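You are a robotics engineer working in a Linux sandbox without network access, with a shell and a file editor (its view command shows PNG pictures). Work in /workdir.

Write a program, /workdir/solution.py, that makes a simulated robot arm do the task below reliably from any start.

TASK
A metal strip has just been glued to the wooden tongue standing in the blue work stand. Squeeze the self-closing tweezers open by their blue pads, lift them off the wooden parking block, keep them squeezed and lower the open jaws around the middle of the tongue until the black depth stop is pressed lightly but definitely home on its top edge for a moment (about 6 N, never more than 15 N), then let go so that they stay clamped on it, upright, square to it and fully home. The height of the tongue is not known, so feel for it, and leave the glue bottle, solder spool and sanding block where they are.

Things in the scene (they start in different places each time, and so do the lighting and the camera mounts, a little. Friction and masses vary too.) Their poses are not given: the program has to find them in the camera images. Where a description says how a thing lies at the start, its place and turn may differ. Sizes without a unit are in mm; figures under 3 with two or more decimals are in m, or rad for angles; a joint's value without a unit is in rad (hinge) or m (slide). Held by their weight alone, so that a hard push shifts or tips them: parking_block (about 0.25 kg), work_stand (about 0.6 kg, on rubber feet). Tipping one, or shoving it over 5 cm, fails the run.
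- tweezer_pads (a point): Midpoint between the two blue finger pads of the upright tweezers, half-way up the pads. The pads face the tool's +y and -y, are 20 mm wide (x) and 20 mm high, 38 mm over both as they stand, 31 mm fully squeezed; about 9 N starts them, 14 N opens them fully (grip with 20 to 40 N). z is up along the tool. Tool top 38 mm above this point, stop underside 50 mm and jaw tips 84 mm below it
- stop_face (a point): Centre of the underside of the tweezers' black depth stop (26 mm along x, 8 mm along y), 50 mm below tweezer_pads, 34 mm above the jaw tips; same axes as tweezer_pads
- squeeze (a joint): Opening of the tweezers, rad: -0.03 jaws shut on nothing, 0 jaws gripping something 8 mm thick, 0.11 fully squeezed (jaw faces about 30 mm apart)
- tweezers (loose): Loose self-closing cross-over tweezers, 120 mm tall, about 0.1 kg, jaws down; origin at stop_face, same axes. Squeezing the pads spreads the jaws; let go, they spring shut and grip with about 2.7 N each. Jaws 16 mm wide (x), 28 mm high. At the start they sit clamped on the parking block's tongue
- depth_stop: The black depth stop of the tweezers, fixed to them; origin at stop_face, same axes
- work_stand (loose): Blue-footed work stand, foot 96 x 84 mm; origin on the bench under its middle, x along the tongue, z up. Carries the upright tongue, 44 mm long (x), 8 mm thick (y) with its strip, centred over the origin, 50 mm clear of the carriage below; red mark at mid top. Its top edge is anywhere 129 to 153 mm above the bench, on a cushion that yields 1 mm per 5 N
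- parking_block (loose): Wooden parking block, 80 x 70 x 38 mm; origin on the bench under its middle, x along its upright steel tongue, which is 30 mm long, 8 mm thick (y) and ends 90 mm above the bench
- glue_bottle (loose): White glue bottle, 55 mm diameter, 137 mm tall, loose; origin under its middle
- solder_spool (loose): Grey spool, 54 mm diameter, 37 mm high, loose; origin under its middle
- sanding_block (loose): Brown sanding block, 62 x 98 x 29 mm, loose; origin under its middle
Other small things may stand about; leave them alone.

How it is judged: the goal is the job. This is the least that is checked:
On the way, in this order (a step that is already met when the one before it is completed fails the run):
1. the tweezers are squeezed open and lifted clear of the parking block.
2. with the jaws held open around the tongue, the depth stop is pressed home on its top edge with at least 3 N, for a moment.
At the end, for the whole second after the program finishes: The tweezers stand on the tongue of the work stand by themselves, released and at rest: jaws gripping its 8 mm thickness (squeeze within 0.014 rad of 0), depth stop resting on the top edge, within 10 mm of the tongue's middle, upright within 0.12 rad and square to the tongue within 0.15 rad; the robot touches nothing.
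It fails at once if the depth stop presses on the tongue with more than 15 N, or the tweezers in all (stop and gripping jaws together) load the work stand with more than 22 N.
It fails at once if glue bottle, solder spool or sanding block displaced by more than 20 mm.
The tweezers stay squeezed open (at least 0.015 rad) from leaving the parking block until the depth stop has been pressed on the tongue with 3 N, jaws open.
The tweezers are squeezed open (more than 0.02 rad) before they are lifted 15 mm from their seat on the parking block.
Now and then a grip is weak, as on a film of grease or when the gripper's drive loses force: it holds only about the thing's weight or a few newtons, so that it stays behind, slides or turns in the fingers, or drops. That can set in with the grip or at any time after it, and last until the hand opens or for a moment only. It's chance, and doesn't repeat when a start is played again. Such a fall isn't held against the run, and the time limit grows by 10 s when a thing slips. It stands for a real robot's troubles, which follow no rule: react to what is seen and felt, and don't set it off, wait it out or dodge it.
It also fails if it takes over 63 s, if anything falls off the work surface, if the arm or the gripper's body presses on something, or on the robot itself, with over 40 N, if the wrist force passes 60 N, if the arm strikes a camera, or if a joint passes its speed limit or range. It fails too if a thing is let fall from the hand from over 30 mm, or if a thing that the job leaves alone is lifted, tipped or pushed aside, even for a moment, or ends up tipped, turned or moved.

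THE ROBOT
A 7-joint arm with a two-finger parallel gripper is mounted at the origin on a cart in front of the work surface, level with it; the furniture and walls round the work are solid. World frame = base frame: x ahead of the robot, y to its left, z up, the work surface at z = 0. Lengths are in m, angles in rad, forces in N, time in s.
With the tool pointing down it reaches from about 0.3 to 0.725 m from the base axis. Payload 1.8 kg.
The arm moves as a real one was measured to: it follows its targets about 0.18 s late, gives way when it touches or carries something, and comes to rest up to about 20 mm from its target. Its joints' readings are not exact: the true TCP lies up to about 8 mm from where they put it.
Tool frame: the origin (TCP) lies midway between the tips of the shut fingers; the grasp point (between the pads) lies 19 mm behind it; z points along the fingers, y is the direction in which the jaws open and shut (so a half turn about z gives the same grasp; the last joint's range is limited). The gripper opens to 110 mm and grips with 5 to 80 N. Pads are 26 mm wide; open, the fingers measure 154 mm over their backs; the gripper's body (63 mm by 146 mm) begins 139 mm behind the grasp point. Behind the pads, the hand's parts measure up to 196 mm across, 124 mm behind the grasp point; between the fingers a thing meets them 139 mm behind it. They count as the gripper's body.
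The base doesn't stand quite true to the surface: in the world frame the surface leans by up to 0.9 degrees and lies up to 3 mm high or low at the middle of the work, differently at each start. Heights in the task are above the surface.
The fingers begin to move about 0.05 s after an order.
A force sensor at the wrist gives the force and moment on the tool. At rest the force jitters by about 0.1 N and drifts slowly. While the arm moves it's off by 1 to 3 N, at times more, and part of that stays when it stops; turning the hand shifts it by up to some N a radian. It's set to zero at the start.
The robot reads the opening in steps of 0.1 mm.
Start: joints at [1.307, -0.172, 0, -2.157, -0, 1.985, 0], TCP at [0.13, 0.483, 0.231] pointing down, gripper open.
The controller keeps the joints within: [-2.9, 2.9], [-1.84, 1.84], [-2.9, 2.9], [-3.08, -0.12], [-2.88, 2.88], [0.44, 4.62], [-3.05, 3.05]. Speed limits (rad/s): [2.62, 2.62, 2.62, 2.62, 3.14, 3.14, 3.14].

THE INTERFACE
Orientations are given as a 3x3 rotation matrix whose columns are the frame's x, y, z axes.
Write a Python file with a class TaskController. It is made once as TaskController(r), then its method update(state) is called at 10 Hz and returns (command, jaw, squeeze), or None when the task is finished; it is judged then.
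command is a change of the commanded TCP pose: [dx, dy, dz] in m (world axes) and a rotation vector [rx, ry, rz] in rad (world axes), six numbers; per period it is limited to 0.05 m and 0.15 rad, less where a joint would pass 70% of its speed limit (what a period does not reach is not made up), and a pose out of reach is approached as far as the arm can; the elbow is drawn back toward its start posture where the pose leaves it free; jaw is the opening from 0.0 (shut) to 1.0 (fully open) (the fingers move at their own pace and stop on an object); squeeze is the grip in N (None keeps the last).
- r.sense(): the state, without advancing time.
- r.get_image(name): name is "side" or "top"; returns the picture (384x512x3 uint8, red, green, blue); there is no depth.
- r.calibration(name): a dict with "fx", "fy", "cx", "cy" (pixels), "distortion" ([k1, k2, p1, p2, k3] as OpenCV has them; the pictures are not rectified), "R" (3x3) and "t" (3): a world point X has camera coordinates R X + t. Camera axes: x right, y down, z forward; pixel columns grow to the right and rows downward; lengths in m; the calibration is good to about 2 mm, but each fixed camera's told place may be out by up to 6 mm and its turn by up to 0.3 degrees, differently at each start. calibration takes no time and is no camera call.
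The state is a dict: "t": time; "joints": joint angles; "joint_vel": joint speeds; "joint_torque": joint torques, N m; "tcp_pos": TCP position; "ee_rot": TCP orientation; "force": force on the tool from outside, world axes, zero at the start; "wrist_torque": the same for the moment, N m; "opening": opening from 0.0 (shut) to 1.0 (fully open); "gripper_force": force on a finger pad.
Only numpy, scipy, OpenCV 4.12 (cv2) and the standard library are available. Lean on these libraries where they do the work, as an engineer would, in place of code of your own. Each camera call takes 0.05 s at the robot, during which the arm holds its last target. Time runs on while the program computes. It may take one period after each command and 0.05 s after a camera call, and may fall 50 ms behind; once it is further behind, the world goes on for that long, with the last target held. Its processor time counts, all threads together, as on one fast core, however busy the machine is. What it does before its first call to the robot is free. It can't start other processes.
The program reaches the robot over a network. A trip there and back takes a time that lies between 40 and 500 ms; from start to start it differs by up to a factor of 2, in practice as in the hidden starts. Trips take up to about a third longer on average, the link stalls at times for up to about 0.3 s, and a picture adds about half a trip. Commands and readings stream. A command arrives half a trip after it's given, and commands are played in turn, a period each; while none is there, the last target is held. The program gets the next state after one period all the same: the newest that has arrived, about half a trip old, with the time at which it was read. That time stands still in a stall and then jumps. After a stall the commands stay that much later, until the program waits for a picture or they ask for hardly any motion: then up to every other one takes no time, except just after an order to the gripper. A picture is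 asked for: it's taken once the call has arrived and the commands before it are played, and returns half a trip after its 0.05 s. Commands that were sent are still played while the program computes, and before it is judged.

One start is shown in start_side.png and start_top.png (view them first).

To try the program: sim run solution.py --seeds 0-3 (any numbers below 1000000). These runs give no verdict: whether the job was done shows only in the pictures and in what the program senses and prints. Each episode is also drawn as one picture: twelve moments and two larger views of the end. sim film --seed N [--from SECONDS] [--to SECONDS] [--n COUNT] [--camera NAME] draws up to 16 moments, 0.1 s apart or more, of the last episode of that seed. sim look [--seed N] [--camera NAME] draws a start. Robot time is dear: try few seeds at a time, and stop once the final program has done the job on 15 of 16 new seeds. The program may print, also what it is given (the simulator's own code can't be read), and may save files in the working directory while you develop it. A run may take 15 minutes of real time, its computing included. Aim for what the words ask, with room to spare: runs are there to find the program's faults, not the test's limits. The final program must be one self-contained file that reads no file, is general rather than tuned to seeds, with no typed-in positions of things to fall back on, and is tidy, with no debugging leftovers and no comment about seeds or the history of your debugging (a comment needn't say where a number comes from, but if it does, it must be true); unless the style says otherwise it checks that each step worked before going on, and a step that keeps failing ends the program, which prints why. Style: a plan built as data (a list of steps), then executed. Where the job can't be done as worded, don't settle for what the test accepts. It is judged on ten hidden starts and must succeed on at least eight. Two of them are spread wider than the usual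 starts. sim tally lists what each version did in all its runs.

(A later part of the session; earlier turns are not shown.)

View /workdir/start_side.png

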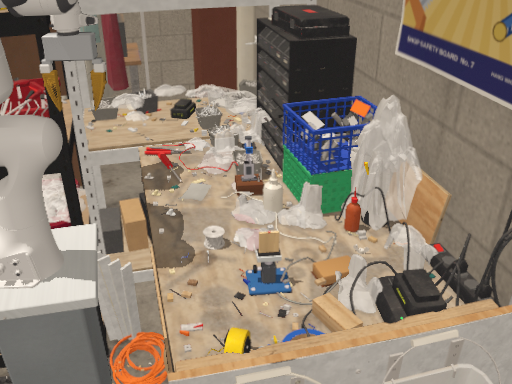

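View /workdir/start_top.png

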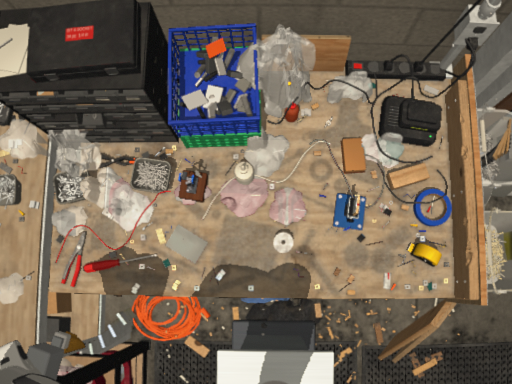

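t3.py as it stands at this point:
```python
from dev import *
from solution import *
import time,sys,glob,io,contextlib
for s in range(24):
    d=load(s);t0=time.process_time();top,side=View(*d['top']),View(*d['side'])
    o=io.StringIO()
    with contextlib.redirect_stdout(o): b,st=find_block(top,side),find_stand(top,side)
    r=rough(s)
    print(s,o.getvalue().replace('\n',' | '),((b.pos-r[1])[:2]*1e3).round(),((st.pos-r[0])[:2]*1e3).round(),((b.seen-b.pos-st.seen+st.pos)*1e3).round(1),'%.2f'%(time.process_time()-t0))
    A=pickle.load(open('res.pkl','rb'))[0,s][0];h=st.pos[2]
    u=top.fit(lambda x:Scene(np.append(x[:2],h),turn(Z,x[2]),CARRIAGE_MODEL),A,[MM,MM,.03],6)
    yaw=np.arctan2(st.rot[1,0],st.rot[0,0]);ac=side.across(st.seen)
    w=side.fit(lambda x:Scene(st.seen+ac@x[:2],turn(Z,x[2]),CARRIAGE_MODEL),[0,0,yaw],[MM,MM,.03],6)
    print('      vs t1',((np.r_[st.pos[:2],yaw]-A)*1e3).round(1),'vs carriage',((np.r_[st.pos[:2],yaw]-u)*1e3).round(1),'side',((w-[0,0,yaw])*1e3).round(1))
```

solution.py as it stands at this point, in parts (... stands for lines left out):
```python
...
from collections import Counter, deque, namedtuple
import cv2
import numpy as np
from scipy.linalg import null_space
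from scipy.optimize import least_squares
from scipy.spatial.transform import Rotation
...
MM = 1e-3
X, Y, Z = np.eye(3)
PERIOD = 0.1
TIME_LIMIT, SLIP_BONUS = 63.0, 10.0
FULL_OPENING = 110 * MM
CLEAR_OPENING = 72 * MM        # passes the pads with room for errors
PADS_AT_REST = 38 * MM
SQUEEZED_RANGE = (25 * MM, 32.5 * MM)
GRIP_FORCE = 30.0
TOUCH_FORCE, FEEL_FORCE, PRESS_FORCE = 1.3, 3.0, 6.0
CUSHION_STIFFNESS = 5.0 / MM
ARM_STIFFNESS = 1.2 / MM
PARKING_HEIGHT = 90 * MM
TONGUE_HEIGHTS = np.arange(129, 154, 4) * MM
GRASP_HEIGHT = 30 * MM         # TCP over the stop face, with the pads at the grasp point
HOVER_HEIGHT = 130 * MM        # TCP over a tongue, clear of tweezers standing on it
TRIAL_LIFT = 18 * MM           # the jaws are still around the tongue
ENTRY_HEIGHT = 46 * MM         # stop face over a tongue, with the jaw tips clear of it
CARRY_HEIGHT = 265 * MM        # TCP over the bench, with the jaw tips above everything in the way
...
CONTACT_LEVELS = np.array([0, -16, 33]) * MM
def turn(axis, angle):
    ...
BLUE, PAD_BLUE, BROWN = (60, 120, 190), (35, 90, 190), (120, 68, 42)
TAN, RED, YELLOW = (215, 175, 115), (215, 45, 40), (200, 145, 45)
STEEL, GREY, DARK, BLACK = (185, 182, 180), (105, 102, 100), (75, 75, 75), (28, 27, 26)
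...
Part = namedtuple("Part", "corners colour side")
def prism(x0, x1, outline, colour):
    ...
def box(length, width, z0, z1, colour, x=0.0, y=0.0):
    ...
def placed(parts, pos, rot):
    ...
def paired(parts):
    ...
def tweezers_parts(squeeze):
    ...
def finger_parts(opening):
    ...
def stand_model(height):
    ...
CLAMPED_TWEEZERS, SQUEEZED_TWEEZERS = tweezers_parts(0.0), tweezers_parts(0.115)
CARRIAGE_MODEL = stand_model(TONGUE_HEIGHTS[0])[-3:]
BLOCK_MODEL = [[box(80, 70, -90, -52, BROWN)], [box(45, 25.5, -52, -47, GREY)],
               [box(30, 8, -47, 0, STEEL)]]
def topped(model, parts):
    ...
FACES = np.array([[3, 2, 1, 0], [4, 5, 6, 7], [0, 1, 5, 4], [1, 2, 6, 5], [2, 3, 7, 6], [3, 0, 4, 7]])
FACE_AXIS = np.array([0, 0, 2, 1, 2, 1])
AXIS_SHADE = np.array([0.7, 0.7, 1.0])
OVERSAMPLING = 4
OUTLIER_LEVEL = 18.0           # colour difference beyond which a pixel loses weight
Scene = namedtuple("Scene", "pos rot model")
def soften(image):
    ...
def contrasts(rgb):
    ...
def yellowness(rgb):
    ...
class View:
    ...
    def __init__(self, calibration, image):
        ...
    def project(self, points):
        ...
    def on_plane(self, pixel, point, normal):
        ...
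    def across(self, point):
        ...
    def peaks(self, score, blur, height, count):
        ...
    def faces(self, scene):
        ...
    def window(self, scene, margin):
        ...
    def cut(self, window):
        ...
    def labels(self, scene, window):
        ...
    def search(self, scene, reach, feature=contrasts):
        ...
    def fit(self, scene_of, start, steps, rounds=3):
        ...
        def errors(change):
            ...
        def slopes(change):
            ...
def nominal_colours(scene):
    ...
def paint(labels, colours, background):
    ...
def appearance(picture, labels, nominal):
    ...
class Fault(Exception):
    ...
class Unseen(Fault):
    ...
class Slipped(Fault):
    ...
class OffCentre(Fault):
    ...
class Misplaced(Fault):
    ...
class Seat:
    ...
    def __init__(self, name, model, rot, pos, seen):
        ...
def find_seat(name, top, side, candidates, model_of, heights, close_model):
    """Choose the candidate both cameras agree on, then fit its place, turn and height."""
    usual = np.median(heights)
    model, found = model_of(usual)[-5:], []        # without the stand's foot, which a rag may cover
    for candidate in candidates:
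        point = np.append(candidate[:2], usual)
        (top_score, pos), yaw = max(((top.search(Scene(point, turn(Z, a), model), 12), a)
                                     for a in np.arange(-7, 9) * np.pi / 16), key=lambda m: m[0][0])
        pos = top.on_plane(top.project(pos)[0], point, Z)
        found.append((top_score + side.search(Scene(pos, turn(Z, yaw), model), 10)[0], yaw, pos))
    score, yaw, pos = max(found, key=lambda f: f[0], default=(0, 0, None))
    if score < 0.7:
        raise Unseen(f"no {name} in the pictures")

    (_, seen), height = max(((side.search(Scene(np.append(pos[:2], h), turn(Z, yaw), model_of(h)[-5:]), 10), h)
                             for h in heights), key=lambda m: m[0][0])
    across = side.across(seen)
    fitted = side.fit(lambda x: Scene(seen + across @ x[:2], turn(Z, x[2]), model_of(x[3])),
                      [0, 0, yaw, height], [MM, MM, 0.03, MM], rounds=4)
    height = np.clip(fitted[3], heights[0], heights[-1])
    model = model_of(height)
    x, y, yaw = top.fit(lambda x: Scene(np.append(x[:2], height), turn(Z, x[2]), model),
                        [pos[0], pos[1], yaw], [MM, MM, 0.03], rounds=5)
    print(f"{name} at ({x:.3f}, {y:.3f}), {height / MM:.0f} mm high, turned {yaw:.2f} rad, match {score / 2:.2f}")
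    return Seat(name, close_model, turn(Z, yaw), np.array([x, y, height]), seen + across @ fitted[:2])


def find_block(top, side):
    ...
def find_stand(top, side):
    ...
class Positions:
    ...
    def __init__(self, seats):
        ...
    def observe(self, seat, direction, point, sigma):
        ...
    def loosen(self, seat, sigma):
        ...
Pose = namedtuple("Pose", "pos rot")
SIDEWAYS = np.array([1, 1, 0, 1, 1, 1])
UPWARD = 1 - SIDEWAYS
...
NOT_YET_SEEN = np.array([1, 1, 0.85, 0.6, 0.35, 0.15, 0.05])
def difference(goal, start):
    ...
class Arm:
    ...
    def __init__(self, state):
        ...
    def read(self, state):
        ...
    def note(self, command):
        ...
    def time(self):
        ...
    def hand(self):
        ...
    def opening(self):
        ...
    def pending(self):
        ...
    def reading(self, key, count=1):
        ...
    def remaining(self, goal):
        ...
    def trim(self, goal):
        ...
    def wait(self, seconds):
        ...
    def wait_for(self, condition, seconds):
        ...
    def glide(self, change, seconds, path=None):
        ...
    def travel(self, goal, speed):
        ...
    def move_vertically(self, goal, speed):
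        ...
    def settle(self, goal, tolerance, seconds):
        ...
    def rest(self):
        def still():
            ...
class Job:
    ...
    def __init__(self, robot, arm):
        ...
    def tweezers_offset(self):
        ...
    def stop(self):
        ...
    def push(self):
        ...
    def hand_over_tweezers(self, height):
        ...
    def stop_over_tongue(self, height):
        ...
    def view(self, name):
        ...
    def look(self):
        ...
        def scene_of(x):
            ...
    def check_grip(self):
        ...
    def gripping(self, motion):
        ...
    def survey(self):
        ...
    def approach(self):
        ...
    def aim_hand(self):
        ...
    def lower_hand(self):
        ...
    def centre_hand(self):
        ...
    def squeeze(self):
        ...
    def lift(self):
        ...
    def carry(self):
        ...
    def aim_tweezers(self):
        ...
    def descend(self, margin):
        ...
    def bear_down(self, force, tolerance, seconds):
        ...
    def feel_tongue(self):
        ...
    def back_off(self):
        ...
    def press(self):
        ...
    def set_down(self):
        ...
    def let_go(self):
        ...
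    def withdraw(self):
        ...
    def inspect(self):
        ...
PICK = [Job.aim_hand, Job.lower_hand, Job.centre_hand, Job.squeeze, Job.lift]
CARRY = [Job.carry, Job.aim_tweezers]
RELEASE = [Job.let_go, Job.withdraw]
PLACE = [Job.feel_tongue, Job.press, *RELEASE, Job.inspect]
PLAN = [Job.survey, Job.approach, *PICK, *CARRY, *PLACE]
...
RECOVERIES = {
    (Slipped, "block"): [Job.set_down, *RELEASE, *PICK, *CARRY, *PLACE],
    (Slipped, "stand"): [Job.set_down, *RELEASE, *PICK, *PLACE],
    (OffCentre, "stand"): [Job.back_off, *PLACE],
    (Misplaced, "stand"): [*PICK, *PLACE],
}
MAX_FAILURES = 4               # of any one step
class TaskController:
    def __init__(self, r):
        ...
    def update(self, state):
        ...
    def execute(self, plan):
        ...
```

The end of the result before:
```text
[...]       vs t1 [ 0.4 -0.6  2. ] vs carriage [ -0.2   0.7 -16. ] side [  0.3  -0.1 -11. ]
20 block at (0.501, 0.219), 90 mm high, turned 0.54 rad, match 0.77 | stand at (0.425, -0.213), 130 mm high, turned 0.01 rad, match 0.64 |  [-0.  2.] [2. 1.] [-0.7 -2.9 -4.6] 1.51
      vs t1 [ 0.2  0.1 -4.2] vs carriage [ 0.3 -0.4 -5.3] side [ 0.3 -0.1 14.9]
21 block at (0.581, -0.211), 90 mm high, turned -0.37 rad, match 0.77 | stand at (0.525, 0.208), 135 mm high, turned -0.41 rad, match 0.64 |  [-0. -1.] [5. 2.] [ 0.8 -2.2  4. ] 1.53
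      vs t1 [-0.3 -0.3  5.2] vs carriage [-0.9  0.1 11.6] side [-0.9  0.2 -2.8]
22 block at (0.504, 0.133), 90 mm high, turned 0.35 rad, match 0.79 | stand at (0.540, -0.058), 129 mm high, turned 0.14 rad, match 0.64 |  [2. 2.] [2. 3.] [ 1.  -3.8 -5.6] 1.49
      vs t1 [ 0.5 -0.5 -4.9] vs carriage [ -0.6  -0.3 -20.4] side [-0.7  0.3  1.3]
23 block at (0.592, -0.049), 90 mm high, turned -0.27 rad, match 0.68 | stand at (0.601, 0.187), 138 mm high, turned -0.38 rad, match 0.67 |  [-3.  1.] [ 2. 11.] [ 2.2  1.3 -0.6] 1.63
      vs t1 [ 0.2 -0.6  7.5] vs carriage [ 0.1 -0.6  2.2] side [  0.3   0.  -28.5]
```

```bash
cd /workdir; python3 - <<'E'
s=open('solution.py').read()
s=s.replace('''        found.append((top_score + side.search(Scene(pos, turn(Z, yaw), model), 10)[0], yaw, pos))
    score, yaw, pos = max(found, key=lambda f: f[0], default=(0, 0, None))
''','''        side_score, seen = side.search(Scene(pos, turn(Z, yaw), model), 11)
        found.append((top_score + side_score, yaw, pos, seen))
    score, yaw, pos, seen = max(found, key=lambda f: f[0], default=(0, 0, None, None))
''')
a=s.index("    (_, seen), height = max(");b=s.index("    across = side.across(seen)")
s=s[:a]+'''    (_, seen), height = max(((side.search(Scene(seen, turn(Z, yaw), model_of(h)), 1), h) for h in heights),
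                            key=lambda m: m[0][0])
'''+s[b:]
open('solution.py','w').write(s)
E
OMP_NUM_THREADS=1 python3 t3.py | grep -v vs | sed 's/.*| stand//'
cat > dbg_tail.py <<'E'


import pickle as _pk, time as _tm
_L=dict(log=[],pics=[],fits=[],looks=[])
_fit=View.fit
def _f(self,scene_of,start,steps,rounds=3):
    x=_fit(self,scene_of,start,steps,rounds); _L['fits'].append((len(_L['pics'])-1,tuple(scene_of(x)[:2]),[[tuple(p) for p in l] for l in scene_of(x).model],x,np.array(start,float))); return x
View.fit=_f
_look=Job.look
def _l(self):
    t=_tm.process_time(); s=self.seat; pre=dict(seat=s.name,pos=s.pos.copy(),seen=s.seen.copy(),rot=s.rot,tw=self.tweezers.copy(),holding=self.holding); m=_look(self)
    _L['looks'].append((len(_L['pics'])-1,pre,self.arm.states[-1]))
    print('   look t=%.1f'%self.arm.time,'tw',(self.tweezers*1e3).round(1),'moved',(m*1e3).round(1),'dpos',((s.pos-pre['pos'])*1e3).round(1),'dseen',((s.seen-pre['seen'])*1e3).round(1),'cpu %.2f'%(_tm.process_time()-t)); return m
Job.look=_l
class _R:
    def __init__(s,r): s.r=r
    def sense(s): return s.r.sense()
    def calibration(s,n): return s.r.calibration(n)
    def get_image(s,n):
        i=s.r.get_image(n); _L['pics'].append((n,s.r.calibration(n),i)); return i
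_TC=TaskController
class TaskController(_TC):
    def __init__(s,r):
        s.key='%08d'%int(abs(r.calibration('top')['t'][0])*1e9%1e8); print('KEY',s.key); s.tag=None; s.marks=[]; super().__init__(_R(r))
    def update(s,st):
        o=super().update(st)
        g=s.commands.gi_yieldfrom; tag=g.__name__ if g is not None else 'end'
        if tag!=s.tag: s.marks.append('%s %.1f'%(tag,st['t'])); s.tag=tag
        _L['log'].append(dict(st,tag=tag,cmd=None if o is None else o[0],jaw=s.arm.jaw,push=s.job.push))
        if o is None: print('  ',', '.join(s.marks))
        if o is None or 62<st['t']<62.15: _pk.dump(_L,open('/workdir/data/r%s.pkl'%s.key,'wb'))
        return o
E
cat > run.sh <<'E'
cat solution.py dbg_tail.py > dbg.py
sim run dbg.py --seeds $1 > run.log; cat run.log >> all.log
python3 - <<'P'
import re,os
t=open('run.log').read()
for s,k in re.findall(r'seed (\d+):.*?KEY (\d+)',t,re.S):
    if os.path.exists(f'data/r{k}.pkl'): os.replace(f'data/r{k}.pkl',f'data/run{s}.pkl')
P
grep -v -e KEY -e printed: -e drawn run.log | sed 's/(forces smoothed.*limit)//'
E
cat > fits.py <<'E'
import sys,pickle
from solution import *
rows=[]
for s in sys.argv[1:]:
    L=pickle.load(open(f'data/run{s}.pkl','rb'));T=[]
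    for k,pose,model,x,x0 in L['fits']:
        if k<2: continue
        v=View(*L['pics'][k][1:]);sc=Scene(*pose,[[Part(*p) for p in l] for l in model]);w=v.window(sc,6);lab=v.labels(sc,w)
        m=paint(lab,*appearance(v.cut(w),lab,nominal_colours(sc)))
        raw=L['pics'][k][2][w[0][1]:w[1][1],w[0][0]:w[1][0]]
        t=np.hstack([raw,m.clip(0,255).astype(np.uint8)])[-120:,:,::-1];t=np.vstack([t,np.zeros((120-len(t),t.shape[1],3),np.uint8)]);T.append(t)
    r=np.hstack(T)[:,:620];rows.append(np.hstack([r,np.zeros((120,620-r.shape[1],3),np.uint8)]))
cv2.imwrite('c.png',cv2.resize(np.vstack(rows),None,fx=3.2,fy=3.2,interpolation=cv2.INTER_CUBIC))
E
bash run.sh 0-2; python3 fits.py 0 1 2
```

View /workdir/c.png

```text
 at (0.517, 0.116), 129 mm high, turned -0.49 rad, match 0.64 |  [-1.  1.] [ 5. -3.] [ 4.   4.1 -5.9] 1.45
 at (0.541, -0.151), 148 mm high, turned 0.45 rad, match 0.64 |  [-0.  1.] [0. 4.] [-1.8 -1.1  4. ] 1.75
 at (0.563, 0.200), 143 mm high, turned -0.41 rad, match 0.64 |  [2. 0.] [ 6. -1.] [ 0.8 -3.8 -2.9] 1.58
 at (0.410, -0.133), 142 mm high, turned 0.08 rad, match 0.67 |  [-1. -0.] [ 0. -2.] [-0.9  0.4 -1.8] 1.61
 at (0.475, 0.286), 148 mm high, turned -0.43 rad, match 0.68 |  [1. 3.] [1. 1.] [ 2.3 -5.5  1.9] 1.63
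 at (0.437, -0.259), 152 mm high, turned -0.22 rad, match 0.67 |  [0. 4.] [-2. -1.] [2.2 0.4 7.1] 1.57
 at (0.488, 0.175), 153 mm high, turned -0.13 rad, match 0.71 |  [2. 0.] [2. 0.] [-4.6 -4.1  3.2] 1.33
 at (0.448, -0.269), 138 mm high, turned -0.27 rad, match 0.70 |  [2. 1.] [ 1. -3.] [1.  4.2 2.2] 1.41
 at (0.447, 0.207), 133 mm high, turned 0.28 rad, match 0.62 |  [0. 1.] [-0.  1.] [1.2 4.2 0.1] 1.29
 at (0.592, -0.218), 149 mm high, turned 0.27 rad, match 0.65 |  [3. 4.] [3. 0.] [-4.1 -4.4  4.1] 1.35
 at (0.564, 0.102), 131 mm high, turned -0.34 rad, match 0.70 |  [1. 0.] [9. 0.] [  4.2  -2.7 -14.8] 1.34
 at (0.547, 0.163), 129 mm high, turned -0.48 rad, match 0.60 |  [1. 1.] [ 4. -1.] [ 3.   3.8 -6.4] 1.32
 at (0.461, -0.239), 134 mm high, turned -0.33 rad, match 0.66 |  [-0.  1.] [1. 2.] [ 0.3  2.1 -3.6] 1.32
 at (0.418, -0.245), 139 mm high, turned -0.24 rad, match 0.69 |  [-0.  0.] [-1. -0.] [ 4.5  0.2 -1. ] 1.46
 at (0.563, -0.244), 146 mm high, turned 0.36 rad, match 0.66 |  [1. 2.] [ 0. -2.] [-0.8 -1.1 -1.7] 1.40
 at (0.450, 0.174), 152 mm high, turned -0.45 rad, match 0.66 |  [-1. -1.] [2. 0.] [ 2.2 -6.7  1. ] 1.42
 at (0.419, -0.109), 146 mm high, turned -0.15 rad, match 0.66 |  [3. 1.] [1. 3.] [ 1.  -3.4 -0.2] 1.64
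 at (0.458, 0.194), 153 mm high, turned -0.13 rad, match 0.68 |  [-1.  0.] [2. 3.] [ 0.2 -7.2  2.1] 1.33
 at (0.464, -0.194), 150 mm high, turned -0.42 rad, match 0.65 |  [-0.  1.] [-1. -1.] [-0.9  1.2  4.5] 1.30
 at (0.558, -0.150), 143 mm high, turned -0.44 rad, match 0.65 |  [2. 0.] [-1. -1.] [1.4 2.8 1.8] 1.60
 at (0.425, -0.213), 129 mm high, turned 0.01 rad, match 0.64 |  [-0.  2.] [2. 1.] [ 0.   0.8 -7.9] 1.55
 at (0.525, 0.208), 135 mm high, turned -0.41 rad, match 0.64 |  [-0. -1.] [5. 2.] [1.7 2.2 1.6] 1.55
 at (0.540, -0.057), 136 mm high, turned 0.14 rad, match 0.64 |  [2. 2.] [2. 4.] [ 1.2  1.7 -2.4] 1.58
 at (0.601, 0.187), 138 mm high, turned -0.38 rad, match 0.67 |  [-3.  1.] [ 2. 11.] [ 2.4  2.6 -1.5] 1.58
seed 0: ran (35.67 s, 1.43 s of it while the program computed)
  peaks : {'wrist_N': 8.38, 'joint_speed': 0.31}
    block at (0.500, -0.235), 90 mm high, turned 0.23 rad, match 0.81
    stand at (0.517, 0.116), 129 mm high, turned -0.49 rad, match 0.64
       look t=5.8 tw [ 5.   1.6 -1.6] moved [ 5.   1.6 -1.6] dpos [-1.5 -0.6 -1.2] dseen [-2.7  0.1 -0.8] cpu 0.27
    pads felt -7.7 mm from the middle of the hand
       look t=14.8 tw [  0.8 -27.8   3.8] moved [ 1.6 -0.4  5.4] dpos [-0.1 -0.3 -0.5] dseen [-0.8  0.2  0. ] cpu 0.17
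       look t=21.1 tw [  0.3 -27.8  13.6] moved [-0.5 -0.   9.8] dpos [1.9 0.7 3.9] dseen [ 0.7 -0.4 -0.6] cpu 0.12
       look t=27.6 tw [ -0.1 -28.4  14.2] moved [-0.4 -0.7  0.5] dpos [0.1 0.1 0.2] dseen [-0.1 -0.  -0.1] cpu 0.12
    touched down +0.0 mm along and -1.2 mm across the tongue, pitch +0.01 rad
    pressed home with 5.5 N
       look t=34.1 tw [ 0.8  1.2 36.4] moved [ 0.5  1.2 36.4] dpos [-0.4  0.6  0.6] dseen [-0.1  0.   0. ] cpu 0.11
    the tweezers stand +0.8 mm from the middle, stop +1.2 mm over the edge, pitch +0.04 rad
    done after 34.2 s
       survey 0.0, approach 1.4, aim_hand 5.5, lower_hand 6.1, centre_hand 8.4, squeeze 11.8, lift 13.0, carry 14.5, aim_tweezers 20.8, feel_tongue 22.4, press 27.4, let_go 30.4, withdraw 31.7, inspect 33.8, end 34.2
seed 1: ran (38.46 s, 1.97 s of it while the program computed)
  peaks : {'wrist_N': 8.54, 'joint_speed': 0.29}
    block at (0.494, 0.132), 90 mm high, turned -0.10 rad, match 0.80
    stand at (0.541, -0.151), 148 mm high, turned 0.45 rad, match 0.64
       look t=5.6 tw [-2.  -0.8 11.6] moved [-2.  -0.8 11.6] dpos [10.  -2.  -0.9] dseen [ 1.2 -0.   0.3] cpu 0.13
    pads felt -8.3 mm from the middle of the hand
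       look t=13.9 tw [ -1.5 -26.5  86.2] moved [-0.5 -0.3 74.7] dpos [ 1.8  5.7 12.5] dseen [0.2 0.5 0.9] cpu 0.11
       look t=19.7 tw [ -1.4 -25.7  17.5] moved [  0.1   0.8 -68.7] dpos [ 2.6 -2.1 -5.5] dseen [ 1.2 -0.2  0.2] cpu 0.18
       look t=25.7 tw [ -1.8 -26.5  16.5] moved [-0.3 -0.8 -1. ] dpos [ 0.3 -0.1 -0. ] dseen [-0.1 -0.1 -0.2] cpu 0.15
    25.7 s, feel_tongue: touched down +3.1 mm along and +4.2 mm across the tongue, pitch +0.02 rad
       look t=30.5 tw [ -1.5 -26.4   8. ] moved [ 0.2  0.  -8.5] dpos [ 0.  -0.2 -0.2] dseen [0.  0.  0.1] cpu 0.17
    touched down -1.0 mm along and +1.8 mm across the tongue, pitch +0.01 rad
    pressed home with 5.4 N
       look t=36.8 tw [-2.3  1.7  7.8] moved [-1.6  1.7  7.8] dpos [-0.4  1.1  1.1] dseen [-0.  0. -0.] cpu 0.28
    the tweezers stand -2.3 mm from the middle, stop +1.7 mm over the edge, pitch +0.01 rad
    done after 37.0 s
       survey 0.0, approach 1.9, aim_hand 5.3, lower_hand 5.8, centre_hand 8.2, squeeze 11.0, lift 12.2, carry 13.7, aim_tweezers 19.4, feel_tongue 21.4, back_off 25.4, feel_tongue 27.3, press 30.2, let_go 33.1, withdraw 34.4, inspect 36.5, end 37.0
seed 2: ran (44.09 s, 1.52 s of it while the program computed)
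  peaks : {'wrist_N': 7.84, 'joint_speed': 0.25}
    block at (0.438, -0.069), 90 mm high, turned -0.44 rad, match 0.82
    stand at (0.563, 0.200), 144 mm high, turned -0.42 rad, match 0.64
       look t=5.6 tw [ 0.8  0.6 -3.8] moved [ 0.8  0.6 -3.8] dpos [-0.2 -1.1 -1.7] dseen [-0.1  0.   0. ] cpu 0.26
    pads felt -5.0 mm from the middle of the hand
       look t=14.3 tw [  0.9 -29.   -6.2] moved [-0.8 -0.5 -2.4] dpos [ 0.1 -0.3 -0.5] dseen [-0.1  0.1  0.2] cpu 0.19
       look t=20.2 tw [  0.6 -29.8   6.4] moved [-0.4 -0.8 12.6] dpos [1.2 0.3 1.8] dseen [ 0.1 -0.2 -0.4] cpu 0.11
       look t=26.6 tw [  1.1 -30.3   0.9] moved [ 0.5 -0.5 -5.5] dpos [-0.1 -0.1 -0.2] dseen [ 0.  -0.  -0.1] cpu 0.10
    26.6 s, feel_tongue: touched down +0.1 mm along and +2.8 mm across the tongue, pitch +0.00 rad
       look t=31.9 tw [  0.1 -30.5   7.4] moved [-1.  -0.2  6.5] dpos [-0.3  0.  -0. ] dseen [ 0.1 -0.  -0. ] cpu 0.09
    31.9 s, feel_tongue: touched down -2.9 mm along and -2.4 mm across the tongue, pitch +0.01 rad
       look t=36.1 tw [  0.8 -30.6  -5.2] moved [  0.6  -0.1 -12.6] dpos [ 0.1 -0.   0. ] dseen [-0.1  0.   0.1] cpu 0.12
    touched down -1.1 mm along and -1.6 mm across the tongue, pitch -0.00 rad
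    pressed home with 5.6 N
       look t=42.5 tw [-0.7  0.5  7.2] moved [0.2 0.5 7.2] dpos [0.  0.4 0.6] dseen [-0. -0. -0.] cpu 0.06
    the tweezers stand -0.7 mm from the middle, stop +0.5 mm over the edge, pitch +0.01 rad
    done after 42.6 s
       survey 0.0, approach 1.5, aim_hand 5.3, lower_hand 5.9, centre_hand 8.3, squeeze 11.5, lift 12.5, carry 14.0, aim_tweezers 19.9, feel_tongue 21.6, back_off 26.2, feel_tongue 28.8, back_off 31.7, feel_tongue 33.4, press 35.9, let_go 39.0, withdraw 40.2, inspect 42.3, end 42.6
3 run
```

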